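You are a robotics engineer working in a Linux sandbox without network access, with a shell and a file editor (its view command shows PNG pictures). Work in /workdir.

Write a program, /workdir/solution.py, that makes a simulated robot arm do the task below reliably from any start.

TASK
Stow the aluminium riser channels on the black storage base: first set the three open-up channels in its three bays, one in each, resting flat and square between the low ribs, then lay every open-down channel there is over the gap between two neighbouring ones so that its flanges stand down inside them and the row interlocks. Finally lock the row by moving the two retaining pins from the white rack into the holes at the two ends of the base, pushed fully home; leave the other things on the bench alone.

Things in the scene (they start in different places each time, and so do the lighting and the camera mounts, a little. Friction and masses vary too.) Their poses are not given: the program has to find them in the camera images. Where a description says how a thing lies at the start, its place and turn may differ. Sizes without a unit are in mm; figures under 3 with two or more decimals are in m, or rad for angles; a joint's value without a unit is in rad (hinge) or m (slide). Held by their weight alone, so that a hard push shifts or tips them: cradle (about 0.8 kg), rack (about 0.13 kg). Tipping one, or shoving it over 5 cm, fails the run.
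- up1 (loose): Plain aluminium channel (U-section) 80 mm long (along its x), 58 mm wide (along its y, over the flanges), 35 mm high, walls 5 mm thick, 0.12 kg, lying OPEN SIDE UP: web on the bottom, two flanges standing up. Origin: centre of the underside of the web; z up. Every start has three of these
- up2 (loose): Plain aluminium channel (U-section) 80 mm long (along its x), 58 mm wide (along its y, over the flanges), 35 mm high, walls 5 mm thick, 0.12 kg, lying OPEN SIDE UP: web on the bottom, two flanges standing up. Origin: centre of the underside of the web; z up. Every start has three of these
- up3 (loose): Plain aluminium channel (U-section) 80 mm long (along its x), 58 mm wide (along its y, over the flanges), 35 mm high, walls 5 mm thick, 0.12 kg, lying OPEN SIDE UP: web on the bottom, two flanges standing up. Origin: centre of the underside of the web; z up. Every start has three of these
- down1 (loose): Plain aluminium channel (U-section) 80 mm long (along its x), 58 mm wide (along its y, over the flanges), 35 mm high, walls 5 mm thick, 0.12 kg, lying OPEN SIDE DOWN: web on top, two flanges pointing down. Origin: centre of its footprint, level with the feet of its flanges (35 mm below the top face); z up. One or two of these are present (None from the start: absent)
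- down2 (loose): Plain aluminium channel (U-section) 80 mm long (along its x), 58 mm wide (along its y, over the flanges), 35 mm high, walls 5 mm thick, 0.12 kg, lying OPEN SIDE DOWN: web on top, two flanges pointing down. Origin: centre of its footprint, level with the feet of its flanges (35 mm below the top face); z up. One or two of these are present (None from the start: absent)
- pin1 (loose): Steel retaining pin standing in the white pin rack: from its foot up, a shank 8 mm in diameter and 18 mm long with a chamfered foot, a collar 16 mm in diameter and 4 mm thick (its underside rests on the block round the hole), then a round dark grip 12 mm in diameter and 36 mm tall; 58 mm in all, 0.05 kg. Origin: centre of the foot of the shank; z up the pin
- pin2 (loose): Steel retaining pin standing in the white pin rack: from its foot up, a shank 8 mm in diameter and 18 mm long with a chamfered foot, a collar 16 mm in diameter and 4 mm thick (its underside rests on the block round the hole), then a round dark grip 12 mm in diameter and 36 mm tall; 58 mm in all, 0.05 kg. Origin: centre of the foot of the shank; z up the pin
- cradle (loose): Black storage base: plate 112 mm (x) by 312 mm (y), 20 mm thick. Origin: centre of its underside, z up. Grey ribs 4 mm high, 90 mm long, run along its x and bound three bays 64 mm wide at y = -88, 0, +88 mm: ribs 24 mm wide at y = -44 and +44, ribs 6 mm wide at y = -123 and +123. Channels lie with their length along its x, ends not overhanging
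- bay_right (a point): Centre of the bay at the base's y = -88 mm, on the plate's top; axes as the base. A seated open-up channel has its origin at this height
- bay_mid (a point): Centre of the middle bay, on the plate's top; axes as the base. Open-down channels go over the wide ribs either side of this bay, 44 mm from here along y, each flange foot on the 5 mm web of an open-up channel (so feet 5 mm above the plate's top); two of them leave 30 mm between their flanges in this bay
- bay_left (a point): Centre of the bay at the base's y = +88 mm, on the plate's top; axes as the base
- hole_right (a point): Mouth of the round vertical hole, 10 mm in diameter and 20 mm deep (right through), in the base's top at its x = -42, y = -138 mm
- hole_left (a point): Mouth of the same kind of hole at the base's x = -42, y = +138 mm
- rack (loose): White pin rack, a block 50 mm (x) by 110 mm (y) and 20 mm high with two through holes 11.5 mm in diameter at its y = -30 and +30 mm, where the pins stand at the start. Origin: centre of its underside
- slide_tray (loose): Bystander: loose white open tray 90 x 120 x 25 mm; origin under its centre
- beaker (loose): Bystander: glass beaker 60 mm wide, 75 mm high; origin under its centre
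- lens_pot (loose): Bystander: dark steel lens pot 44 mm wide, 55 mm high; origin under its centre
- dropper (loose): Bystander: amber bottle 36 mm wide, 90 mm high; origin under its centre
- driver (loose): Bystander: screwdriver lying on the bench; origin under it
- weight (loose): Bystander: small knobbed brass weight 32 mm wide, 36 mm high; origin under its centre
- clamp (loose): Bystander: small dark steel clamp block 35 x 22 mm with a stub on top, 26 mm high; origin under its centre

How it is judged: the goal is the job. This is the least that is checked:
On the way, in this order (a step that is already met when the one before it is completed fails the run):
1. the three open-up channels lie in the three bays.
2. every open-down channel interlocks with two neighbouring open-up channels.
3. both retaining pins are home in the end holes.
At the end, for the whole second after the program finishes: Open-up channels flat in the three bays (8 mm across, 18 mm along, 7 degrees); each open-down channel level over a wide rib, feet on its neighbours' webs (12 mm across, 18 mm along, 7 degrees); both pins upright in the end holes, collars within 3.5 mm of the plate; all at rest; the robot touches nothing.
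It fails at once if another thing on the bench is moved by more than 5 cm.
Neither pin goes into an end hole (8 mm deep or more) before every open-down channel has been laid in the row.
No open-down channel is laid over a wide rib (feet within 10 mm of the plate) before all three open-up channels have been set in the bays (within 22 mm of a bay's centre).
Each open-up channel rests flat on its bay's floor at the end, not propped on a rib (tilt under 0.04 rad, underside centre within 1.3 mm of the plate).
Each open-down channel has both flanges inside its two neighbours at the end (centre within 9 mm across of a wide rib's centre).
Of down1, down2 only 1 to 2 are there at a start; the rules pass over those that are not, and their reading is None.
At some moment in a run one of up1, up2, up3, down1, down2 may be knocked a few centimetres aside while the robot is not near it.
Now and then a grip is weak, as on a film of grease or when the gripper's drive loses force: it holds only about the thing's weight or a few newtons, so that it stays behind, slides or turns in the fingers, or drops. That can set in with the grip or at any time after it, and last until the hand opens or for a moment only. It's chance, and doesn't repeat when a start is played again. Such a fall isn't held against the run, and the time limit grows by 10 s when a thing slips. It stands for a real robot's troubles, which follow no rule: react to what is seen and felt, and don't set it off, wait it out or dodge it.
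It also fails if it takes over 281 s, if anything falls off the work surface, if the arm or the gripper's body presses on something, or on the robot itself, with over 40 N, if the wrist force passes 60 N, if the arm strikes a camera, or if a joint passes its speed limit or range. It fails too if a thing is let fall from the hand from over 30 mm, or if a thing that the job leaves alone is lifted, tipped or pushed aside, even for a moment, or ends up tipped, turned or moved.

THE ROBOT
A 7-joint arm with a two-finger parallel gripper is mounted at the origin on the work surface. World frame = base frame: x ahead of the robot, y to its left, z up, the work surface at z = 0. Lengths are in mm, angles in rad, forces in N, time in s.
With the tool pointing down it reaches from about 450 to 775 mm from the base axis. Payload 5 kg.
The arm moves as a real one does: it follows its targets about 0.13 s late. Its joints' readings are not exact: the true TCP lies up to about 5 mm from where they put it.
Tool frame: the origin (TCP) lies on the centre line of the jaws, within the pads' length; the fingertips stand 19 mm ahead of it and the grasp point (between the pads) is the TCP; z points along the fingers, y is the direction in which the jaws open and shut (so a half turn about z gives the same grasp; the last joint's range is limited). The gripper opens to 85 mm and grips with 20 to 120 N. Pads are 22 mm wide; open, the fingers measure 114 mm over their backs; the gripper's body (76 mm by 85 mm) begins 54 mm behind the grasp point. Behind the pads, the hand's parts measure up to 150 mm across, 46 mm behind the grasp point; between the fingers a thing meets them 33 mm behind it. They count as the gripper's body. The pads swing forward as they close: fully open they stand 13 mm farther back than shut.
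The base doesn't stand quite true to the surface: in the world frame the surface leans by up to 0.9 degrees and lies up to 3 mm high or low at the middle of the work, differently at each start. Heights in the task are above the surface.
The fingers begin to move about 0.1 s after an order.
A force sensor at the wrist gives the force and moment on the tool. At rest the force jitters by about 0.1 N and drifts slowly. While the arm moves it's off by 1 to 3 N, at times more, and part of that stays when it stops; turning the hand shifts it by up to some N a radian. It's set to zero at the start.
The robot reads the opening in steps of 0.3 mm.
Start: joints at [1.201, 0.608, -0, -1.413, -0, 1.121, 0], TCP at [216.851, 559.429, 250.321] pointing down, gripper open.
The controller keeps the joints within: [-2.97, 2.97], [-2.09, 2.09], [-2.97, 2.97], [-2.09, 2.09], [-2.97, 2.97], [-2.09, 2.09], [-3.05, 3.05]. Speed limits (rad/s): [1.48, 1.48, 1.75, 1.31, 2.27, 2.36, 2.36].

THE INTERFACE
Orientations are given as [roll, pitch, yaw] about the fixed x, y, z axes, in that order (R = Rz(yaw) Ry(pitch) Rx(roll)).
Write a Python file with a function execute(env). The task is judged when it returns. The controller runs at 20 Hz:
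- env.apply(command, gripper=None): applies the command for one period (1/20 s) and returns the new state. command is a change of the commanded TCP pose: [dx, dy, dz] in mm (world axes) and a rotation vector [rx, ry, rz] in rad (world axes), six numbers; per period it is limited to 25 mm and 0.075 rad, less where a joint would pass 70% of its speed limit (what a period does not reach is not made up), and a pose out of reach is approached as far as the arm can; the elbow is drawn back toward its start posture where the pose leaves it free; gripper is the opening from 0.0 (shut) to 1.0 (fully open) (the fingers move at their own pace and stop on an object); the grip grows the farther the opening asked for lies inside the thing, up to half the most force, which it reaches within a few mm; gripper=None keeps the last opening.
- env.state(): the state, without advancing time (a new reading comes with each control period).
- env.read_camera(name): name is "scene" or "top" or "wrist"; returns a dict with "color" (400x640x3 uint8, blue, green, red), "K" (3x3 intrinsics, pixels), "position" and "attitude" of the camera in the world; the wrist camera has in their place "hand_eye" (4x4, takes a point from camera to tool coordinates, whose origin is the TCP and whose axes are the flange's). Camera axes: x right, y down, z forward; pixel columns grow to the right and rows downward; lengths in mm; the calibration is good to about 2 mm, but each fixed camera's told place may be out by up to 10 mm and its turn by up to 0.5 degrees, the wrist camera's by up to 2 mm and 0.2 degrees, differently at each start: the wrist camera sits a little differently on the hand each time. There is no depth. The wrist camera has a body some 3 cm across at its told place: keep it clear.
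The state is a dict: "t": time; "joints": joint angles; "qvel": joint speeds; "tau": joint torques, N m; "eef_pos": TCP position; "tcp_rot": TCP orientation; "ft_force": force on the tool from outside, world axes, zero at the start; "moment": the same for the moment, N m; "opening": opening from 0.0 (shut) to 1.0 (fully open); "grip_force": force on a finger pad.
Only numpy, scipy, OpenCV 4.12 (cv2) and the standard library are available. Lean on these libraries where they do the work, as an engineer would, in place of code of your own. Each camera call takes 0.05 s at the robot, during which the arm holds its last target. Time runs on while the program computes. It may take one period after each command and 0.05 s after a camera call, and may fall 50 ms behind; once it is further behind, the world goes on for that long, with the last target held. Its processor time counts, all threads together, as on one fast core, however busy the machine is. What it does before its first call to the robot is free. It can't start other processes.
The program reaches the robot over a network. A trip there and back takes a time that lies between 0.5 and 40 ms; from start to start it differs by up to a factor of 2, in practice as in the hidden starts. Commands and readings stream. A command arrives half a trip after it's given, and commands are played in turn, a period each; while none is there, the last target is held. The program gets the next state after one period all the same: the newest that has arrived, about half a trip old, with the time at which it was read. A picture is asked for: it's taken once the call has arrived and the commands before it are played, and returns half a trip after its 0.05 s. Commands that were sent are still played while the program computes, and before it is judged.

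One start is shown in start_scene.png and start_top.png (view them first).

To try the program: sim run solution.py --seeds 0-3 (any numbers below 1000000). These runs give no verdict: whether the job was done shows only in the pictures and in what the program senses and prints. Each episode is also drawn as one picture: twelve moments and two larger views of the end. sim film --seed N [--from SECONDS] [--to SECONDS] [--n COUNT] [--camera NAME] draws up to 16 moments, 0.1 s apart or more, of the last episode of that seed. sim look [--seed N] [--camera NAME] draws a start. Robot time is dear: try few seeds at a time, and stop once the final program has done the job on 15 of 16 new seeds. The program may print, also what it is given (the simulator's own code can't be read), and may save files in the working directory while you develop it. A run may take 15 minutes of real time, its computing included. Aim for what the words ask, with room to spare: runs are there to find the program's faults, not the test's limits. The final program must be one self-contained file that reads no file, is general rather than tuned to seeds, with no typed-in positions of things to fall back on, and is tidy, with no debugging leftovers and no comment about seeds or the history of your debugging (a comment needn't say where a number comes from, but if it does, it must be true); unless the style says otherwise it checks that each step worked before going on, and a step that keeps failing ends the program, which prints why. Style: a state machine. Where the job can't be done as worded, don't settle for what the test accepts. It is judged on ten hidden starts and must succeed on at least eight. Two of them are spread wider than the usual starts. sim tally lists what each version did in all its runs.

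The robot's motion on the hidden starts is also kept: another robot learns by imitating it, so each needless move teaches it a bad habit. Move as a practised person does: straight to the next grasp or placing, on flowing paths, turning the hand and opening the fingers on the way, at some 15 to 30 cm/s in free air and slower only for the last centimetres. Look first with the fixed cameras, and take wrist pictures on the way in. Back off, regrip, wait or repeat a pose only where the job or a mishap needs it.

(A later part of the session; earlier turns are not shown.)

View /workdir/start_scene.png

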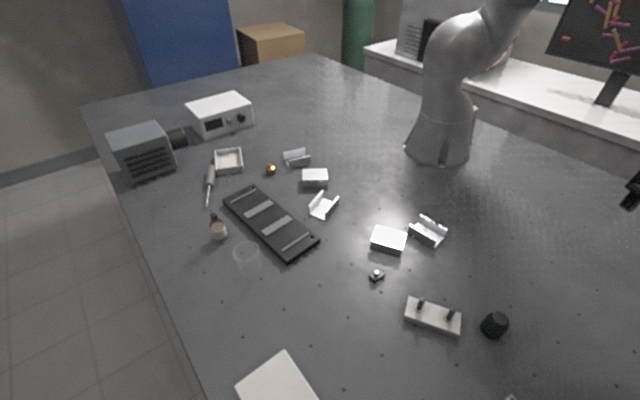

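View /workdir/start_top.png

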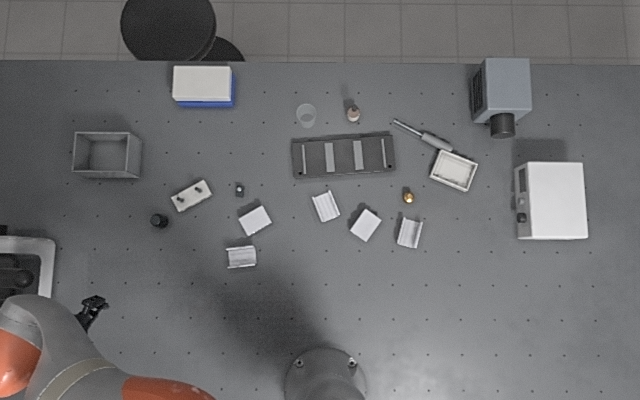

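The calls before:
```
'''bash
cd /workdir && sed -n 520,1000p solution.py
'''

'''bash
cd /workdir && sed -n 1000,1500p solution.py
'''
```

```text

class Bumped(Exception):
    """The hand or its load met something unexpected."""


JOINT_SPEEDS = np.array([1.48, 1.48, 1.75, 1.31, 2.27, 2.36, 2.36])
JOINT_AXES = np.array([(0, 0, 1), (0, 1, 0), (0, 0, 1), (0, -1, 0), (0, 0, 1), (0, 1, 0), (0, 0, 1)], float)
LINKS = (360, 0, 420, 0, 400, 0, 280)
SHOULDER = np.array([0.0, 0.0, LINKS[0]])
INNER_REACH = 416.0           # least distance from shoulder to wrist, set by the elbow's range
LINK_SHAPES = {2: rod_shape(105, -80, 500), 4: rod_shape(90, -80, 470), 6: rod_shape(80, -70, 290)}


def link_frames(joints):
    """The frame of each joint, followed by the tool's."""
    frames, T = [], np.eye(4)
    for angle, axis, length in zip(joints, JOINT_AXES, LINKS):
        frames.append(T @ pose(rot=rotmat(axis * angle)))
        T = frames[-1] @ pose((0, 0, length))
    return frames + [T]


def kinematics(joints):
    """Tool pose and Jacobian of the arm."""
    *frames, tool = link_frames(joints)
    axes = [T[:3, :3] @ axis for T, axis in zip(frames, JOINT_AXES)]
    return tool, np.c_[np.cross(axes, [tool[:3, 3] - T[:3, 3] for T in frames]), axes].T


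def twist(A, B):
    return np.r_[B[:3, 3] - A[:3, 3], rotvec(B[:3, :3] @ A[:3, :3].T)]


def wrist_of(q):
    return transform(hand_pose(q), (0, 0, -LINKS[-1]))


def grasp_posture(hand):
    """Hand vector for a grasp: without the slight tilts that the pads take up, but leaning out if too near the robot."""
    q = hand_vector(hand, np.arctan2(hand[1, 3], hand[0, 3]))
    q[3:5] *= np.abs(q[3:5]) > (0.2, 0.07)
    for _ in range(40):
        wrist = wrist_of(q)[:2]
        if np.linalg.norm(wrist) > INNER_REACH:
            break
        ahead, left, _ = pose(yaw=-q[5])[:3, :2] @ wrist / np.linalg.norm(wrist)
        q[3:5] += 0.01 * np.array([-0.3 * left, ahead]) / np.hypot(0.3 * left, ahead)
    return q


def reachable(q):
    """Whether the arm takes this hand vector with its joints clear of their limits and its wrist bent."""
    bearing, goal = np.arctan2(q[1], q[0]), hand_pose(q)
    joints = np.array([bearing, 0.7, 0, -1.5, 0, 0.95, bearing - q[5]])
    for _ in range(20):
        T, jacobian = kinematics(joints)
        step = np.linalg.pinv(jacobian) @ twist(T, goal)
        joints += step / max(1.0, np.abs(step).max() / 0.3)
    return np.abs(step).max() < 1e-3 and -2.0 < joints[3] < -0.6 and 0.5 < joints[5] < 1.9 and abs(joints[6]) < 2.8


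class Arm:
    """Plays a sum of smooth strokes on the hand vector, and watches grip and force meanwhile."""

    def __init__(self, env):
        self.env = env
        self.states = deque([env.state()], maxlen=8)
        self.origin = hand_vector(self.pose)
        self.sent = deque([self.origin.copy()], maxlen=8)
        self.strokes = []
        self.clock = self.owed = 0.0
        self.width = 85.0
        self.empty_below = None       # while a part is held: the opening that means it is gone
        self.rest_force = np.zeros(3)

    @property
    def state(self):
        return self.states[-1]

    @property
    def pose(self):
        return pose(self.state["eef_pos"], rot=rpy(self.state["tcp_rot"]))

    @property
    def opening(self):
        return 85.0 * self.state["opening"]

    @property
    def force(self):
        return self.state["ft_force"] - self.rest_force

    @property
    def goal(self):
        return self.planned(np.inf)

    @property
    def end(self):
        return max([self.clock] + [start + span for start, span, _ in self.strokes])

    def tare(self):
        self.rest_force = np.mean([s["ft_force"] for s in list(self.states)[-3:]], axis=0)

    def planned(self, t):
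        q = self.origin.copy()
        for start, span, delta in self.strokes:
            q += delta * (1 - np.cos(np.pi * np.clip((t - start) / span, 0, 1))) / 2
        return q

    def stroke(self, delta, span=None):
        """Start a smooth change of the hand vector on top of those under way; returns when it ends."""
        delta = np.asarray(delta, float)
        if span is None:
            distance, angle = np.linalg.norm(delta[:3]), np.linalg.norm(delta[3:])
            span = max(0.25, 0.075 * np.sqrt(distance), distance / 190, 0.9 * np.sqrt(angle), angle / 0.85)
        self.strokes.append((self.clock, span, delta))
        return self.clock + span

    def climb(self, z, span=None):
        return self.stroke((0, 0, z - self.goal[2], 0, 0, 0), span)

    def steer(self, q, span=None):
        """Head for the hand vector q in all but its height."""
        return self.stroke((q - self.goal) * (1, 1, 0, 1, 1, 1), span)

    def move(self, q, span=None):
        return self.stroke(q - self.goal, span)

    def brake(self, span=0.2):
        """Replace all strokes by a smooth stop."""
        now = self.planned(self.clock)
        delta = (now - self.planned(self.clock - 0.01)) / 0.01 * span * 4 / np.pi
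        self.origin, self.strokes = now - delta / 2, [(self.clock - span, 2 * span, delta)]

    def relax(self):
        """Drop all strokes and aim at where the hand is, which takes the load off a contact."""
        self.origin, self.strokes = hand_vector(self.pose, self.sent[-1][5]), []

    def target(self, t):
        q = self.planned(t)
        wrist = wrist_of(q) - SHOULDER
        q[:2] += wrist[:2] * max(0.0, INNER_REACH / np.linalg.norm(wrist) - 1)
        return q

    def tick(self, span=PERIOD):
        """Command one period of the plan, slowed so that the controller never has to cut it short."""
        self.resync()
        last = hand_pose(self.sent[-1])
        span, self.owed = span + self.owed, 0.0
        step = twist(last, hand_pose(self.target(self.clock + span)))
        rates = np.linalg.pinv(kinematics(self.state["joints"])[1]) @ step / PERIOD
        excess = max(1.0, np.max(np.abs(rates) / (0.6 * JOINT_SPEEDS)),
                     np.linalg.norm(step[:3]) / 24, np.linalg.norm(step[3:]) / 0.072)
        self.clock += span / excess
        q = self.target(self.clock)
        self.states.append(self.env.apply(twist(last, hand_pose(q)), self.width / 85.0))
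        self.sent.append(q)
        self.origin += sum(delta for start, length, delta in self.strokes if start + length < self.clock)
        self.strokes = [s for s in self.strokes if s[0] + s[1] >= self.clock]
        if self.empty_below and self.opening < self.empty_below:
            self.empty_below = None
            raise Dropped

    def resync(self):
        """Commands are increments: where one was cut short, take the settled reading as the truth."""
        if len(self.sent) == self.sent.maxlen and np.linalg.norm(self.force) < TOUCH:
            error = hand_vector(self.pose, self.sent[-1][5]) - self.sent[-1]
            settled = np.ptp(self.sent, axis=0) < (0.1, 0.1, 0.1, 1e-3, 1e-3, 1e-3)
            off = settled & (np.abs(error) > (1, 1, 1, 0.01, 0.01, 0.01))
            self.sent[-1] = self.sent[-1] + off * np.clip(error, -10, 10)

    def run(self, until=None, limit=BUMP):
        """Play the plan up to a time, by default to its end."""
        until = self.end if until is None else until
        while self.clock < until - 0.01:
            self.tick()
            if np.linalg.norm(self.force) > limit:
                self.relax()
                raise Bumped

    def wait(self, seconds):
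        self.run(self.clock + seconds, limit=np.inf)

    def lower_until_touch(self, z, speed=CREEP):
        """Descend at an even speed to height z, yielding sideways; True if stopped by a contact."""
        while self.planned(self.clock)[2] > z:
            self.origin[2] -= speed * PERIOD
            if np.linalg.norm(self.force[:2]) > 2.5:
                self.origin[:2] += np.clip(0.015 * self.force[:2], -0.2, 0.2)
            self.tick()
            if self.force[2] > TOUCH + 0.5 * np.linalg.norm(self.force[:2]) or np.linalg.norm(self.force) > BUMP:
                self.relax()
                return True
        return False

    def fixed_view(self, name):
        shot = self.env.read_camera(name)
        frames = link_frames(self.state["joints"])
        links = [(shape, frames[joint]) for joint, shape in LINK_SHAPES.items()]
        return View(shot, pose(shot["position"], rot=rpy(shot["attitude"])), links)

    def wrist_view(self):
        """A wrist picture and the hand's pose when it was taken, without breaking the motion."""
        self.tick(1.5 * PERIOD)
        shot = self.env.read_camera("wrist")
        self.owed = 0.5 * PERIOD
        before, after = self.state, self.env.state()
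        self.states.append(after)
        share = 1 - PERIOD / max(after["t"] - before["t"], PERIOD)
        start = pose(before["eef_pos"], rot=rpy(before["tcp_rot"]))
        step = share * twist(start, self.pose)
        hand = pose(step[:3]) @ turned(start, step[3:])
        return View(shot, hand @ shot["hand_eye"], [(hand_shape(self.opening), hand)]), hand


# ---------------------------------------------------------------- the job

UNSEEN = spread(25, 25, 8, 0.012, 0.012, 0.1)       # known from the fixed cameras only
SHIFTED = spread(25, 25, 3, 0.012, 0.012, 0.1)      # somewhere near, at a known height
DRIFT = spread(3, 3, 0.5, 0.003, 0.003, 0.02)       # between two wrist pictures
GOOD_FIT, SURE_FIT = 0.5, 0.62

Grip = namedtuple("Grip", "hand span")              # hand pose, and the width between the pads


def head_of(T):
    """The level direction in which a fallen part's top points, or to which an overturned one is rolled."""
    head = T[:2, 2] if abs(T[2, 2]) < 0.7 else T[:2, 1]
    return head / np.linalg.norm(head)


def room(obstacles, xy, lean):
    """Free distance round a hand that leans from this point along a level direction."""
    return obstacles.query(xy + np.outer([30, 70, 110, 150], lean))[0].min()


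class Part:
    def __init__(self, shape, T):
        self.shape, self.T, self.cov = shape, T, UNSEEN
        self.surveyed = T         # pose from the fixed cameras, until the wrist camera has seen it
        self.slot = None          # index of the slot that it is known to sit in
        self.lost = False         # no longer at T
        self.disturbed = False    # knocked or dropped, so that anything may lie beside it
        self.cramped = False      # has had a second look for want of room to grip it
        self.tries = self.bumps = 0

    @property
    def name(self):
        return NAMES[self.shape]

    @property
    def fallen(self):
        return tilt_of(self.T) > 0.7

    @property
    def good_fit(self):
        return GOOD_FIT if self.shape is not PIN else 0.3 if self.fallen else 0.4


class Job:
    """State machine: each state is a method that returns the next one."""

    def __init__(self, env):
        self.arm = Arm(env)
        self.base = self.rack = None
        self.base_from_top = None         # the base's pose as the top camera has it
        self.clutter = None               # bench points taken by other things
        self.parts = []
        self.part = self.slot = None      # what is being moved, and where to; no slot means out of the way
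        self.grip = None                  # with the hand pose in the part's frame
        self.held = None                  # the part's pose in the tool frame while it is held
        self.taken_at = None              # hand vector of the last grasp
        self.setbacks = 0                 # failed attempts to place the part since that grasp
        self.row_doubted, self.false_alarms = False, 0
        self.jaw_offsets = [0.0]          # where the wrist camera sees the middle of the jaws
        self.heights = []                 # measured points of the bench

    def run(self):
        state = self.survey
        while state:
            if self.arm.state["t"] > TIME_LIMIT:
                raise Failure("out of time")
            try:
                state = state()
            except Dropped:
                print(f"the {self.part.name} slipped out of the fingers")
                state = self.lost_grip
            except Bumped:
                print(f"unexpected contact while handling the {self.part.name}")
                state = self.back_off

    # ---- what is known about the bench

    def bench(self, xy):
        """Height of the bench: a plane through the measured points, held near level."""
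        points = np.reshape(self.heights, (-1, 3))
        A = np.c_[points[:, :2] - xy[:2], np.ones(len(points))]
        return np.linalg.solve(A.T @ A + np.diag([1e4, 1e4, 0.02]), A.T @ points[:, 2])[2]

    def others(self, part):
        """Shapes and poses of all things whose place is known, but for this one."""
        return [(p.shape, p.T) for p in [self.base, self.rack, *self.parts]
                if p is not part and not p.lost and not (p is self.part and self.held is not None)]

    def in_base(self, part):
        return inverse(self.base.T) @ part.T

    def on_base(self, part):
        x, y, z = transform(self.in_base(part), (0, 0, 17.5))
        return bool(abs(x) < 95 and abs(y) < 175 and z > 25)

    def slot_pose(self, shape, slot):
        return self.base.T @ SLOTS[shape][slot]

    def seat_of(self, part):
        """The slot that the part sits in squarely, if any."""
        for slot, place in enumerate(SLOTS[part.shape]):
            T = inverse(place) @ self.in_base(part)
            x, y, z = np.abs(T[:3, 3])
            if part.shape is PIN:
                if np.hypot(x, y) < 4.5 and z < 6 and tilt_of(T) < 0.15:
                    return slot
            elif x < 10 and z < 3.5 and tilt_of(T) < 0.035:
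                if y + 40 * abs(wrap(yaw_of(T), np.pi)) < (4.0 if part.shape is UP else 6.0):
                    return slot
        return None

    def possible(self, part, T):
        """Whether a channel could be at T: not sunk into the bench or the base, nor one with another."""
        points = transform(T, part.shape.points)
        x, y, z = transform(inverse(self.base.T), points).T
        sunk = self.base.surveyed is None and np.any((abs(x) < 52) & (abs(y) < 152) & (z < PLATE - 8))
        middle = transform(T, (0, 0, 17.5))
        twin = any(shape in CHANNELS and np.linalg.norm(transform(other, (0, 0, 17.5)) - middle) < 12
                   for shape, other in self.others(part))
        return not sunk and not twin and points[:, 2].min() > self.bench(middle) - 14

    def update(self, part, T, cov):
        """Accept a new pose, and pass on what it says about everything that depends on it."""
        move = T @ inverse(part.T)
        part.disturbed |= apart(T, part.T) > (12 if self.heights else 22)
        part.T, part.cov = T, cov
        riders = []
        if part is self.base:
            riders = [p for p in self.parts if p.slot is not None]
        elif part is self.rack:
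            riders = [p for p in self.parts if p.shape is PIN and p.surveyed is not None]
        for p in riders:
            p.T = move @ p.T
        if part.surveyed is not None and part.shape is not PIN:
            self.heights.append(T[:3, 3])
            bias = T[:2, 3] - part.surveyed[:2, 3]
            for p in [self.base, self.rack, *self.parts]:
                if not part.disturbed and p is not part and p not in riders and p.surveyed is not None:
                    p.T = pose((*bias, self.bench(p.T[:3, 3]))) @ p.surveyed
        part.surveyed = None

    def locate(self, part, view, reach=0):
        """Refine a part's pose in a wrist picture, searching so far round it; False if it is not found."""
        others = self.others(part)
        sight = view.behind(others if part.shape is PIN else [o for o in others if o[0] is not BASE])
        starts = [part.T] + sight.search(part.shape, part.T, 6, 1)
        score, T, cov = sight.best_fit(part.shape, starts, part.cov + DRIFT, part.T)
        for distance, step, turns in ((30, 3, np.arange(-8, 9, 4)), (110, 5, np.arange(-90, 90, 7.5))):
            wide = distance > 30
            if distance <= reach and not (wide and score > SURE_FIT):
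                starts = (view.without(others) if wide else sight).search(
                    part.shape, part.T, distance, step, np.radians(turns))
                found = sight.best_fit(part.shape, starts[:2], UNSEEN if len(self.heights) < 4 else SHIFTED)
                if found[0] > score + 0.04 and (part.shape not in CHANNELS or self.possible(part, found[1])):
                    score, T, cov = found
        if score < part.good_fit or len(sight.edges(part.shape, T)[0]) < 30:
            return False
        self.update(part, T, cov)
        return True

    def locate_target(self, view, sure):
        """Refine the pose of the part to be grasped; a standing pin takes its height from the rack."""
        part = self.part
        if part.shape is not PIN:
            in_sight = sure or len(view.edges(part.shape, part.T)[0]) > 65
            return self.locate(part, view, 110 if in_sight else 30)
        if apart(part.T, self.rack.T) < 40:
            if not self.locate(self.rack, view, 30):
                return False
            x, y, _ = transform(inverse(self.rack.T), part.T[:3, 3])
            part.T = pose(transform(self.rack.T, (x, y, PLATE - 18)), yaw_of(part.T))
            part.cov = spread(2, 2, 0.01, 1e-3, 1e-3, 1e-3)
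        return self.locate(part, view)

    def locate_held(self, view, hand):
        """Measure how the part sits in the fingers, in which it may slide and turn; False if unclear."""
        view, shape = view.within(hand), self.part.shape
        if shape is PIN:
            slides = [self.held @ pose((0, 0, -slide)) for slide in np.arange(-3, 28, 1.5)]
            scores = np.array([view.score(PIN, T) for T in slides])
            if scores.max() > max(0.3, scores[:5].max() + 0.1):
                self.held = slides[scores.argmax()]
            if self.part.fallen:
                self.held = view.fit(PIN, self.held, spread(1.5, 0.5, 1.5, 0.005, 0.03, 0.005), reaches=(4, 3, 2))[1]
            return True
        cov = spread(3, 1.5, 3, 0.005, 0.03, 0.005)
        score, T, _ = view.fit(shape, self.held, cov)
        if np.linalg.norm(T[:3, 3] - self.held[:3, 3]) > 2:
            score, T, _ = view.fit(shape, T, cov)
        if score < 0.9 * GOOD_FIT:
            starts = [pose((0, 0, slide), rot=rotmat((0, pitch, 0))) @ self.held
                      for slide in np.arange(-8, 21, 4) for pitch in np.arange(-0.6, 0.61, 0.15)]
            starts.sort(key=lambda S: -view.score(shape, S, blur=3))
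            other, S, _ = view.best_fit(shape, starts[:4], cov + spread(4, 0, 5, 0, 0.1, 0), reaches=(10, 8, 6, 4, 2, 2))
            if other > max(score + 0.15, GOOD_FIT):
                score, T = other, S
        if score > 0.8 * GOOD_FIT:
            self.held = T
        if score > GOOD_FIT:
            self.jaw_offsets.append(self.gripped_point()[1])
        return score > 0.8 * GOOD_FIT

    def gripped_point(self):
        """Where the point of the part that was meant to lie between the pads is, in the tool frame."""
        return (self.held @ self.grip.hand)[:3, 3]

    def row_in_sight(self, view, base):
        """(shape, pose, view) of each stowed channel that shows well in a picture with the base at this pose."""
        shift = base @ inverse(self.base.T)
        for part in self.parts:
            if part.slot is not None and part.shape in CHANNELS:
                sight = view.behind((shape, shift @ T) for shape, T in self.others(part) if shape is not BASE)
                if len(sight.edges(part.shape, shift @ part.T)[0]) > 60:
                    yield part.shape, shift @ part.T, sight

    def check_row(self, view):
        """Raise a doubt if a wrist picture does not show the stowed channels where they were left."""
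        for shape, T, sight in self.row_in_sight(view, self.base.T):
            starts = [T] + sight.search(shape, T, 2, 1)
            here = sight.best_fit(shape, starts, spread(1.5, 1.5, 1, 0.01, 0.01, 0.02), reaches=(3, 2, 2))[0]
            there, S, _ = sight.best_fit(shape, sight.search(shape, T, 40, 2), SHIFTED, reaches=(3, 2, 2))
            elsewhere = apart(S, T) > 4 and len(sight.edges(shape, S)[0]) > 60
            self.doubt_row(here < 0.3 or (elsewhere and there > here + 0.12))

    def check_row_from_top(self):
        """The same with the top camera, which shows only coarse shifts."""
        if any(p.slot is not None for p in self.parts):
            top = self.arm.fixed_view("top")
            for shape, T, sight in self.row_in_sight(top, self.base_from_top):
                here, there = (sight.best_fit(shape, sight.search(shape, T, reach, 1.5), ON_BENCH, reaches=(1, 1))
                               for reach in (7.5, 45))
                self.doubt_row(here[0] < 0.22 or there[0] > here[0] + 0.17)

    def doubt_row(self, doubtful):
        if doubtful and not self.row_doubted and self.false_alarms < 2:
            print("the row looks disturbed")
            self.row_doubted = True

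    # ---- hand poses

    def covered(self, points, margin):
        """Which points lie in or under one of the other known things."""
        sky = points.mean(0) + (0, 0, 1e5)
        return np.any([shape.hides(transform(inverse(T), points), transform(inverse(T), sky), margin)
                       for shape, T in self.others(self.part)], axis=0)

    def clear(self, q, width):
        """Whether the hand can come down to this hand vector past all the known things."""
        return not self.covered(transform(hand_pose(q), hand_points(width)), 1.0).any()

    def obstacles(self):
        known = [transform(T, shape.points)[::2, :2] for shape, T in self.others(self.part)]
        return KDTree(np.vstack([self.clutter, *known]))

    def upright_grips(self):
        """Grips for a part that stands the right way up, the handiest first."""
        part, now, final = self.part, self.arm.goal[5], self.place_yaw()
        if part.shape is PIN:
            return [Grip(part.T @ pose((0, 0, 46), (now + final) / 2 + turn - yaw_of(part.T)) @ POINT_DOWN, 12.0)
                    for turn in (0, 0.8, -0.8, 1.6)]
        yaws = [wrap(yaw_of(part.T) + half) for half in (0, np.pi)]
        half = np.pi * np.argmin([abs(yaw - now) + 1.5 * abs(yaw - final) for yaw in yaws])
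        places = [((x, 0, z), 58.0) for x, z in ((0, 29), (0, 38), (15, 33), (-15, 33))]
        if part.shape is UP:
            places += [((0, y, 36), 5.0) for y in (-26.5, 26.5)]
        places += [((x, 0, 35), 58.0) for x in (25, -25)]
```

```text
        places += [((x, 0, 35), 58.0) for x in (25, -25)]
        return [Grip(part.T @ pose(point, half) @ POINT_DOWN, span) for point, span in places]

    def fallen_grips(self):
        """Grips for a fallen part: slanted, to right it, or else upright, to lay it somewhere roomier."""
        part, head = self.part, head_of(self.part.T)
        bearing = np.arctan2(part.T[1, 3], part.T[0, 3])
        yaw = np.arctan2(-head[1], -head[0]) - bearing
        if part.shape is PIN:
            span, slanted = 12.0, transform(part.T, (0, 0, 48)) + (0, 0, 16)
            level = transform(part.T, (0, 0, 38)) + (0, 0, 14)
            crosswise = [(transform(part.T, (0, 0, 29)) + (0, 0, 9) + x * np.r_[-head[1], head[0], 0], 58.0)
                         for x in (0, 6, -6)]
        else:
            middle, top = transform(part.T, (0, 0, 17.5)), transform(part.T, part.shape.points)[:, 2].max()
            span, slanted, level = 80.0, np.r_[middle[:2] + 3 * head, top - 15], np.r_[middle[:2], top - 12]
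            crosswise = [(level, 35.0 if abs(part.T[2, 2]) < 0.7 else 58.0)]
        q = np.r_[slanted, 0, -SLANT, bearing + wrap(yaw)]
        grips = [Grip(hand_pose(q), span)] if room(self.obstacles(), q[:2], head) > 42 and reachable(q) else []
        grips.append(Grip(hand_pose(np.r_[level, 0, 0, bearing + wrap(yaw, np.pi)]), span))
        across = bearing + wrap(yaw + np.pi / 2, np.pi)
        return grips + [Grip(hand_pose(np.r_[point, 0, 0, across]), width) for point, width in crosswise]

    def plan_grip(self):
        """Choose a grip with room for the fingers, passing over those that ended in a bump."""
        part = self.part
        grips = self.fallen_grips() if part.fallen else self.upright_grips()
        for play in (16 if part.shape is PIN else 12, 6):
            free = [grip for grip in grips if self.clear(grasp_posture(grip.hand), min(grip.span + play, 85.0))]
            if free:
                hand, span = free[part.bumps % len(free)]
                self.grip, self.arm.width = Grip(inverse(part.T) @ hand, span), min(span + play, 85.0)
                return True
        return False

    def grasp_vector(self):
        return grasp_posture(self.part.T @ self.grip.hand @ pose((0, -np.median(self.jaw_offsets), 0)))

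    def place_yaw(self):
        """Jaws across the row for a channel; along the bays for a pin, with the camera outboard."""
        turn = np.sign(SLOTS[PIN][self.slot][1, 3]) * np.pi / 2 if self.part.shape is PIN else 0
        return yaw_of(self.base.T) + turn

    def upright_pitch(self):
        """The hand's pitch at which the held part is upright."""
        axis = (POINT_DOWN @ self.held)[:3, 2]
        pitch = -np.arctan2(axis[0], axis[2])
        return pitch if abs(pitch) > 0.03 else 0.0

    def place_vector(self):
        """Hand vector that puts the held part upright in its slot."""
        target = self.slot_pose(self.part.shape, self.slot)
        q = np.array([0, 0, 0, 0, self.upright_pitch(), self.place_yaw()])
        if self.part.shape is not PIN:
            q[5] += wrap(yaw_of(target) - yaw_of(hand_pose(q) @ self.held), np.pi)
        q[:3] = target[:3, 3] - (hand_pose(q) @ self.held)[:3, 3]
        return q

    def spare_vector(self, pitch):
        """Hand vector over a roomy spot nearby, where a fallen part points round the robot, as suits a slanted grip."""
        here, obstacles, options = self.arm.goal, self.obstacles(), []
        crosswise = abs(head_of(hand_pose((0, 0, 0, 0, here[4], 0)) @ self.held)[1]) > 0.7 and self.part.fallen
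        turns = (0.0,) if crosswise else (-np.pi / 2, np.pi / 2)
        for radius, bearing, turn in product((470, 510, 550), np.radians(np.arange(-44, 45, 4)), turns):
            q = np.array([radius * np.cos(bearing), radius * np.sin(bearing), 0, 0, pitch, bearing + turn])
            hand = hand_pose(q)
            leans = [hand[:2, 0] * (pitch > 0.5), head_of(hand @ self.held) * (tilt_of(hand @ self.held) > 0.7)]
            cost = 0.03 * np.linalg.norm(q[:2] - here[:2]) + 3 * abs(q[5] - here[5])
            options.append((min(80, *(room(obstacles, q[:2], lean) for lean in leans)) - cost, q))
        return max(options, key=lambda option: option[0])[1]

    def underside(self, hand, T):
        return transform(hand @ T, self.part.shape.points)[:, 2].min()

    def carry_height(self):
        return self.bench(self.arm.goal) + CARRY_HEIGHT + np.hypot(self.held[0, 3], self.held[2, 3])

    def rise(self, height=HOVER_HEIGHT):
        """Start climbing with the empty hand, and play it until the way is clear for travelling on."""
        arm = self.arm
        end = arm.climb(max(self.bench(arm.goal) + height, arm.goal[2]))
        arm.run(arm.clock + 0.6 * (end - arm.clock), limit=2.5 * BUMP)

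    def count_try(self):
        self.part.tries += 1
        if self.part.tries > MAX_TRIES:
            raise Failure(f"the {self.part.name} is still not in its place after {MAX_TRIES} tries")

    def next_moves(self):
        """The (part, slot) pairs that may be done next, the best first."""
        for shape, slots in SLOTS.items():
            loose = [p for p in self.parts if p.shape is shape and p.slot is None]
            if loose:
                break
        free = [s for s in range(len(slots)) if not any(p.shape is shape and p.slot == s for p in self.parts)]
        loose.sort(key=lambda p: self.in_base(p)[1, 3])
        moves = []
        for part in sorted(loose, key=lambda p: (not self.on_base(p), apart(p.T, self.arm.pose))):
            if shape is PIN or len(loose) < len(free) or self.on_base(part):
                slot = min(free, key=lambda s: apart(part.T, self.slot_pose(shape, s)))
            else:
                slot = free[loose.index(part)]
            if shape is UP:
                lanes = [SLOTS[UP][slot][1, 3]] + [self.in_base(part)[1, 3]] * self.on_base(part)
                covers = [p for p in self.parts if p.shape is DOWN and self.on_base(p)
                          and min(abs(self.in_base(p)[1, 3] - y) for y in lanes) < 66]
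                if covers:
                    return [(p, None) for p in covers]
            moves.append((part, slot))
        return [move for move in moves if move[0].fallen] or moves

    # ---- states of the plain job

    def survey(self):
        """Find everything with the fixed cameras."""
        for _ in range(3):
            top, scene = self.arm.fixed_view("top"), self.arm.fixed_view("scene")
            top.blockers = scene.blockers = []
            base, rack = find_base(top), find_rack(top)
            if base is not None and rack is not None:
                channels = find_channels(top, scene, base, rack)[:5]
                if len(channels) >= 4:
                    break
        else:
            raise Failure("the base, the rack and at least four channels were not all found")
        self.base, self.rack, self.base_from_top = Part(BASE, base), Part(RACK, rack), base
        for rank, (_, poses) in enumerate(sorted(channels, key=lambda c: -c[0])):
            shape = UP if rank < 3 else DOWN
            self.parts.append(Part(shape, poses[shape]))
        self.clutter = find_clutter(top, base, [p.T for p in self.parts])
        self.parts += [Part(PIN, rack @ pose((0, y, PLATE - 18))) for y in (-30, 30)]
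        return self.choose

    def choose(self):
        """Decide what to move next, and how to grip it."""
        if self.row_doubted:
            return self.inspect_row
        for part in self.parts:
            if part.lost:
                self.part = part
                return self.search
        if all(p.slot is not None for p in self.parts):
            return self.finish
        for part, slot in self.next_moves():
            self.part, self.slot = part, slot
            if self.plan_grip():
                self.count_try()
                part.slot = None
                return self.approach_fallen if part.fallen else self.approach
        if self.part.cramped:
            raise Failure(f"there is no room for the fingers beside the {self.part.name}")
        self.part.cramped = self.part.lost = True
        return self.search

    def approach(self):
        """Travel to the part and descend round it, correcting from two wrist pictures."""
        arm, part = self.arm, self.part
        q = self.grasp_vector()
        arrival = arm.steer(q)
        arm.climb(max(self.bench(q) + HOVER_HEIGHT, q[2] + 60), arrival - arm.clock)
        arm.run(arrival - 0.55)
        early = self.locate_target(arm.wrist_view()[0], False)
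        if early:
            if self.off_course(self.grasp_vector()) > 30:
                return self.choose
            arm.steer(self.grasp_vector(), 0.5)
            arm.run(arrival - 0.2)
            arm.climb(self.grasp_vector()[2] + self.feeling_depth(), 0.95)
        arm.run(arrival + 0.05)
        found = self.locate_target(arm.wrist_view()[0], True)
        q = self.grasp_vector()
        if not found or self.off_course(q) > (8 if early else 20) or not self.clear(q, arm.width):
            if early:
                arm.brake(0.1)
            part.lost = not found
            return self.choose
        arm.tare()
        steered, depth = arm.steer(q), self.feeling_depth()
        if not early:
            arm.run(steered - 0.2)
        arm.climb(q[2] + depth, max(0.4, arm.end - arm.clock) if early else 0.95)
        arm.run(arm.end - 0.05, limit=0.6 * BUMP)
        if depth and arm.lower_until_touch(q[2], 2 * CREEP):
            raise Bumped
        return self.grasp

    def off_course(self, q):
        return np.linalg.norm((q - self.arm.goal) * (1, 1, 0, 50, 50, 50))

    def feeling_depth(self):
        """The last stretch of the descent is felt out if a disturbed part may have strange things beside it."""
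        tips = transform(self.part.T @ self.grip.hand, hand_points(self.arm.width)[:42])
        crowded = self.part.bumps or KDTree(self.clutter).query(tips[:, :2])[0].min() < 15
        return 24.0 if self.part.disturbed and crowded else 0.0

    def grasp(self):
        """Close gently, and check that the fingers hold something of the right width."""
        arm, part, span = self.arm, self.part, self.grip.span
        if not part.disturbed:
            self.check_row_from_top()
        if self.row_doubted:
            return self.choose
        for _ in range(24):
            pace = 1 if part.disturbed else 5 if arm.width > span + 5 else 2
            arm.width = max(span - 8, arm.width - pace, 0)
            # The pads swing forward as they squeeze, so the hand gives way upward.
            swing = max(fingertip(span - 1.5) - fingertip(span), 0) * (span - 7 < arm.width < span + 1)
            arm.origin[2] += swing + 0.02 * max(arm.force[2] - 2 * TOUCH, 0)
            arm.tick()
            if arm.state["grip_force"] > 1.6 * FIRM_GRIP or arm.opening < span - 4:
                break
        arm.width = max(span - 8, 0)
        if not span - 4 < arm.opening < span + 5 or arm.state["grip_force"] < FIRM_GRIP:
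            print(f"no firm hold on the {part.name}")
            return self.release
        self.taken_at, self.held, self.setbacks = arm.goal, inverse(arm.pose) @ part.T, 0
        # The pads have turned the part square to them, and centred it.
        self.held = pose(rot=rotmat(np.cross((self.held @ self.grip.hand)[:3, 1], (0, 1, 0)))) @ self.held
        self.held[1, 3] += np.median(self.jaw_offsets) - self.gripped_point()[1]
        arm.empty_below = max(span - 5, 1.0)
        return self.lift

    def lift(self):
        """Rise until the part is clear of its neighbours, if the grip stays firm."""
        arm, part = self.arm, self.part
        end = arm.climb(max(self.carry_height(), arm.goal[2] + 45))
        clear = arm.clock + (0.9 if self.on_base(part) else 0.6) * (end - arm.clock)
        while arm.clock < clear:
            arm.run(arm.clock + PERIOD, limit=2.5 * BUMP)
            if arm.state["grip_force"] < FIRM_GRIP:
                print(f"the grip on the {part.name} is weak")
                arm.brake(0.1)
                return self.put_back
        return self.onward()

    def onward(self):
        """A fallen part goes straight to its slot only if it is a pin in a slanted grip."""
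        direct = not self.part.fallen or (self.part.shape is PIN and self.taken_at[4] < -0.8 * SLANT)
        return self.carry if direct and self.slot is not None else self.set_aside

    def carry(self):
        """Travel to the slot and descend to just above it, correcting from two wrist pictures."""
        arm, part = self.arm, self.part
        gap = 23 if part.shape is PIN else 2.5
        arrival = arm.steer(self.place_vector())
        if part.shape is PIN and arrival - arm.clock > 2:
            arm.run(arrival - 1.1)
            view, seen, _ = self.locate_slot()
            if seen:
                self.check_row(view)
        arm.run(arrival - 0.55)
        view, early, _ = self.locate_slot()
        if early:
            self.check_row(view)
        if self.row_doubted or (part.shape in CHANNELS and abs(self.upright_pitch()) > 0.45):
            return self.put_back
        arm.steer(self.place_vector(), 0.5)
        if early:
            arm.run(arrival - 0.12)
            arm.climb(self.place_vector()[2] + gap, 0.9)
        arm.run(arrival + 0.12)
        _, base_seen, part_seen = self.locate_slot()
        q = self.place_vector()
        if not base_seen or not part_seen or (early and self.off_course(q) > 8):
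            print(f"the {part.name} is not lined up with its place")
            arm.brake(0.1)
            return self.back_off
        arm.tare()
        steered = arm.steer(q)
        if not early:
            arm.run(steered - 0.2)
        arm.climb(q[2] + gap, max(0.4, arm.end - arm.clock) if early else 0.9)
        arm.run(arm.end - 0.1, limit=0.5 * BUMP)
        return self.insert if part.shape is PIN else self.seat

    def locate_slot(self):
        """Measure the base and the held part in one picture, so that the camera's errors cancel."""
        view, hand = self.arm.wrist_view()
        part_seen = self.locate_held(view, hand)
        view = view.behind([(self.part.shape, hand @ self.held)])
        unsure = self.base.surveyed is not None or self.part.tries > 2
        return view, self.locate(self.base, view, 30 if unsure else 0), part_seen

    def seat(self):
        """Lower a channel until it rests; it must do so at the height of its slot."""
        arm, z = self.arm, self.place_vector()[2]
        arm.lower_until_touch(z - 4)
        if arm.pose[2, 3] > z + 2.8:
            print(f"the {self.part.name} came to rest too high")
            return self.back_off
        return self.release

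    def insert(self):
        """Feel the pin into its hole, trying round about if it lands on the rim, and push it home."""
        arm, q = self.arm, self.place_vector()
        for attempt, offset in enumerate([(0, 0), (2.5, 0), (-2.5, 0), (0, 2.5), (0, -2.5), (5, 0), (-5, 0)]):
            if attempt:
                arm.run(arm.climb(arm.goal[2] + 2, 0.15))
                arm.run(arm.steer(q + np.r_[transform(pose(yaw=q[5]), (*offset, 0)), 0, 0, 0], 0.25))
            if not arm.lower_until_touch(q[2] + 15, 2 * CREEP):
                break
        else:
            print("the pin did not find its hole")
            return self.back_off
        if not arm.lower_until_touch(q[2] + 4, 4 * CREEP):
            arm.lower_until_touch(q[2] - 4)
        # The pin may have slid in the fingers meanwhile; the picture after the release shows if it is home.
        self.held = inverse(arm.pose) @ self.slot_pose(PIN, self.slot)
        return self.release

    def release(self):
        """Let go, rise, and check in a wrist picture where the part has been left."""
        arm, part = self.arm, self.part
        if self.held is not None:
            part.T = arm.pose @ self.held
        arm.empty_below = self.held = None
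        arm.width = min(self.grip.span + 11, 85.0)
        for _ in range(12):
            arm.tick()
            if arm.opening > self.grip.span + 2:
                break
        self.rise()
        part.cov = spread(1, 1, 1.5, 0.03, 0.03, 0.01)
        view = arm.wrist_view()[0]
        part.lost = not self.locate(part, view)
        if self.base.surveyed is None and apart(part.T, self.base.T) < 160 and self.locate(self.base, view):
            self.check_row(view)
        if not part.lost:
            part.slot = self.seat_of(part)
            part.disturbed = part.slot is None and self.on_base(part)
        return self.choose

    def finish(self):
        self.arm.run(self.arm.end + 0.15)
        self.check_row_from_top()
        if self.row_doubted:
            return self.choose
        print("all channels are stowed and both pins are home")
        return None

    # ---- states after a mishap

    def set_down(self, q, floor, doubt):
        """Bring the hand over the hand vector q and lower the held part to just above the floor; the doubtful last stretch slowly."""
        arm = self.arm
        if self.off_course(q) > 3:
            arm.run(arm.steer(q) - 0.1)
        self.locate_held(*arm.wrist_view())
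        z = q[2] + floor - self.underside(hand_pose(q), self.held)
        arm.run(arm.climb(min(arm.goal[2], z + 1.5 + doubt)))
        arm.tare()
        arm.lower_until_touch(z + 1.5, 0.7 * CREEP)
        return self.release

    def put_back(self):
        """Return the part to where it was taken from."""
        if self.off_course(self.taken_at) > 3:
            self.arm.run(self.arm.climb(self.carry_height()) - 0.15)
        return self.set_down(self.taken_at, self.underside(np.eye(4), self.part.T), 3)

    def set_aside(self):
        """Lay the part on a roomy spot; a slanted grip gives a fallen one a quarter turn on the way."""
        self.arm.run()
        if self.part.fallen:
            q = self.spare_vector(SLANT if self.taken_at[4] < -0.8 * SLANT else 0.0)
        else:
            q = self.spare_vector(self.upright_pitch())
        return self.set_down(q, self.bench(q) + 1.5, 7)

    def approach_fallen(self):
        """Come at a fallen part along the fingers, and feel for what a pin lies on."""
        arm, part = self.arm, self.part
        q = self.grasp_vector()
        back = np.r_[-70 * hand_pose(q)[:3, 2], 0, 0, 0]
        arm.run(arm.steer(q + back) - 0.2)
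        arm.run(arm.climb((q + back)[2]) + 0.1)
        part.lost = not self.locate(part, arm.wrist_view()[0], 30 * (part.shape is not PIN))
        if part.lost:
            return self.choose
        q = self.grasp_vector()
        arm.run(arm.move(q + back) - 0.1)
        arm.tare()
        arm.run(arm.move(q + (0, 0, 7 if part.shape is PIN else 30, 0, 0, 0), 1.0), limit=0.6 * BUMP)
        if part.shape is not PIN:
            if arm.lower_until_touch(q[2], 2 * CREEP):
                raise Bumped
        elif arm.lower_until_touch(q[2] - 6):
            arm.run(arm.climb(arm.goal[2] + 1.5, 0.15))
        return self.grasp

    def back_off(self):
        """Get clear of an unexpected contact and try again; the second time, with a fresh grip."""
        if self.held is None:
            self.part.bumps += 1
            self.part.disturbed = True
            self.rise()
            return self.choose
        self.count_try()
        self.arm.run(self.arm.climb(self.carry_height()), limit=2.5 * BUMP)
        self.setbacks += 1
        if self.setbacks < 2:
            return self.onward()
        return self.put_back if self.part.shape is PIN else self.set_aside

    def lost_grip(self):
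        """Stop; a part that was lost over its own place is most likely still there."""
        arm, part = self.arm, self.part
        T, self.held = arm.pose @ self.held, None
        arm.brake()
        arm.width = min(self.grip.span + 12, 85.0)
        if apart(T, part.T) < 10 and T[2, 3] - part.T[2, 3] < 45 and not part.fallen:
            self.rise()
        else:
            part.T, part.lost = pose((*T[:2, 3], self.bench(T[:3, 3])), yaw_of(T)), True
        return self.choose

    def search(self):
        """Look from above, and then round about, for a part that has been knocked aside or dropped."""
        arm, part = self.arm, self.part
        self.count_try()
        centre = np.r_[part.T[:2, 3], self.bench(part.T[:3, 3])]
        self.rise(HOVER_HEIGHT + 40)
        arm.width = 85.0
        for offset in ((0, 0), (-120, 0), (0, 140), (120, 0), (0, -140)):
            near = centre + (*offset, 0)
            radius, bearing = np.hypot(near[0], near[1]), np.arctan2(near[1], near[0])
            yaw = np.clip(arm.goal[5], bearing - 2, bearing + 2)
            eye = near[:2] - 25 * np.array([np.cos(yaw), np.sin(yaw)])
            arm.steer(np.r_[eye * np.clip(radius, 450, 740) / radius, 0, 0, 0, yaw])
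            arm.run(arm.end + 0.1)
            view = arm.wrist_view()[0]
            self.locate(self.rack, view)
            base_seen = self.locate(self.base, view)
            found = self.find_pin(view, near) if part.shape is PIN else self.find_channel(part, view, near)
            self.accept_find(part, *found)
            if not part.lost:
                if base_seen:
                    self.check_row(view)
                return self.choose
        raise Failure(f"the {part.name} is not found")

    def inspect_row(self):
        """Look at the whole row from above, and find each of its channels anew, the upper ones first."""
        arm = self.arm
        self.rise(HOVER_HEIGHT + 35)
        arm.width = 85.0
        arm.steer(np.r_[transform(self.base.T, (-20, 0, 0)), 0, 0, yaw_of(self.base.T)])
        arm.run(arm.end + 0.05)
        view = arm.wrist_view()[0]
        if not self.locate(self.base, view, 30):
            raise Failure("the base is not found")
        row = [p for p in self.parts if p.shape in CHANNELS and (p.slot is not None or self.on_base(p))]
        for part in sorted(row, key=lambda p: p.shape is UP):
            part.slot, part.lost = None, True
            self.accept_find(part, *self.find_channel(part, view, np.r_[part.T[:2, 3], self.base.T[2, 3]]))
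        self.false_alarms += all(p.slot is not None for p in row)
        self.row_doubted = False
        return self.choose

    def accept_find(self, part, score, T, cov):
        if score > (0.42 if part.shape is PIN else GOOD_FIT):
            part.T, part.cov, part.surveyed = T, cov + spread(0, 0, 2, 0.02, 0.02, 0), None
            part.lost, part.disturbed, part.slot = False, True, self.seat_of(part)

    def find_channel(self, part, view, near):
        """Best fit of a lost channel: slid from its last pose, or else lying in any way about this point."""
        others = self.others(part)
        sight = view.behind(other for other in others if other[0] is not BASE)
        slid = [part.T @ pose((x, y, 0)) for x in range(-76, 77, 4) for y in (-8, -4, 0, 4, 8)]
        slid.sort(key=lambda T: -sight.score(part.shape, T, blur=1.5))
        groups = chain([(0.0, slid[:4])], channel_starts(view.without(others), part.shape, near))
        best = (0.0, None, None)
        for oddness, starts in groups:
            if best[0] > SURE_FIT:
                break
            cov = spread(25, 25, 8, 0.12, 0.12, 0.15) if oddness else spread(25, 25, 2.5, 0.04, 0.03, 0.1)
            for start in starts:
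                score, T, fit_cov = sight.best_fit(part.shape, [start], cov, reaches=(8, 6, 4, 3, 2, 2))
                if score - oddness > best[0] and self.possible(part, T):
                    best = (score - oddness, T, fit_cov)
        return best

    def find_pin(self, view, near):
        """Best fit of the lost pin: standing in a vacant hole, or else lying on the bench or the row."""
        others = self.others(self.part)
        holes = [self.slot_pose(PIN, s) for s in (0, 1)] + [self.rack.T @ pose((0, y, PLATE - 18)) for y in (-30, 30)]
        holes = [H for H in holes if not any(shape is PIN and apart(H, T) < 10 for shape, T in others)]
        standing = view.behind(others).best_fit(PIN, holes, spread(2, 2, 1, 0.01, 0.01, 0.01))
        if standing[0] > GOOD_FIT:
            return standing
        best = (0.0, None, None)
        for outline, heading in lying_pins(view, near):
            for level in near[2] + np.array([0, PLATE, PLATE + 5, PLATE + 40]):
                start = pose(view.carried_to(heading[:3, 3], level + 7) - (0, 0, 7), yaw_of(heading)) @ LYING_PIN
                axis = transform(start, [(0, 0, 20), (0, 0, 35), (0, 0, 50)])
                if self.covered(axis, 0).any() or (level > near[2] and not self.covered(axis - (0, 0, 11), 2).all()):
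                    continue
                score, T, cov = view.fit(PIN, start, spread(2, 2, 1, 0.03, 0.03, 0.1), reaches=(3, 2, 2))
                best = max(best, ((score + outline) / 2, T, cov), key=lambda found: found[0])
        return best
```

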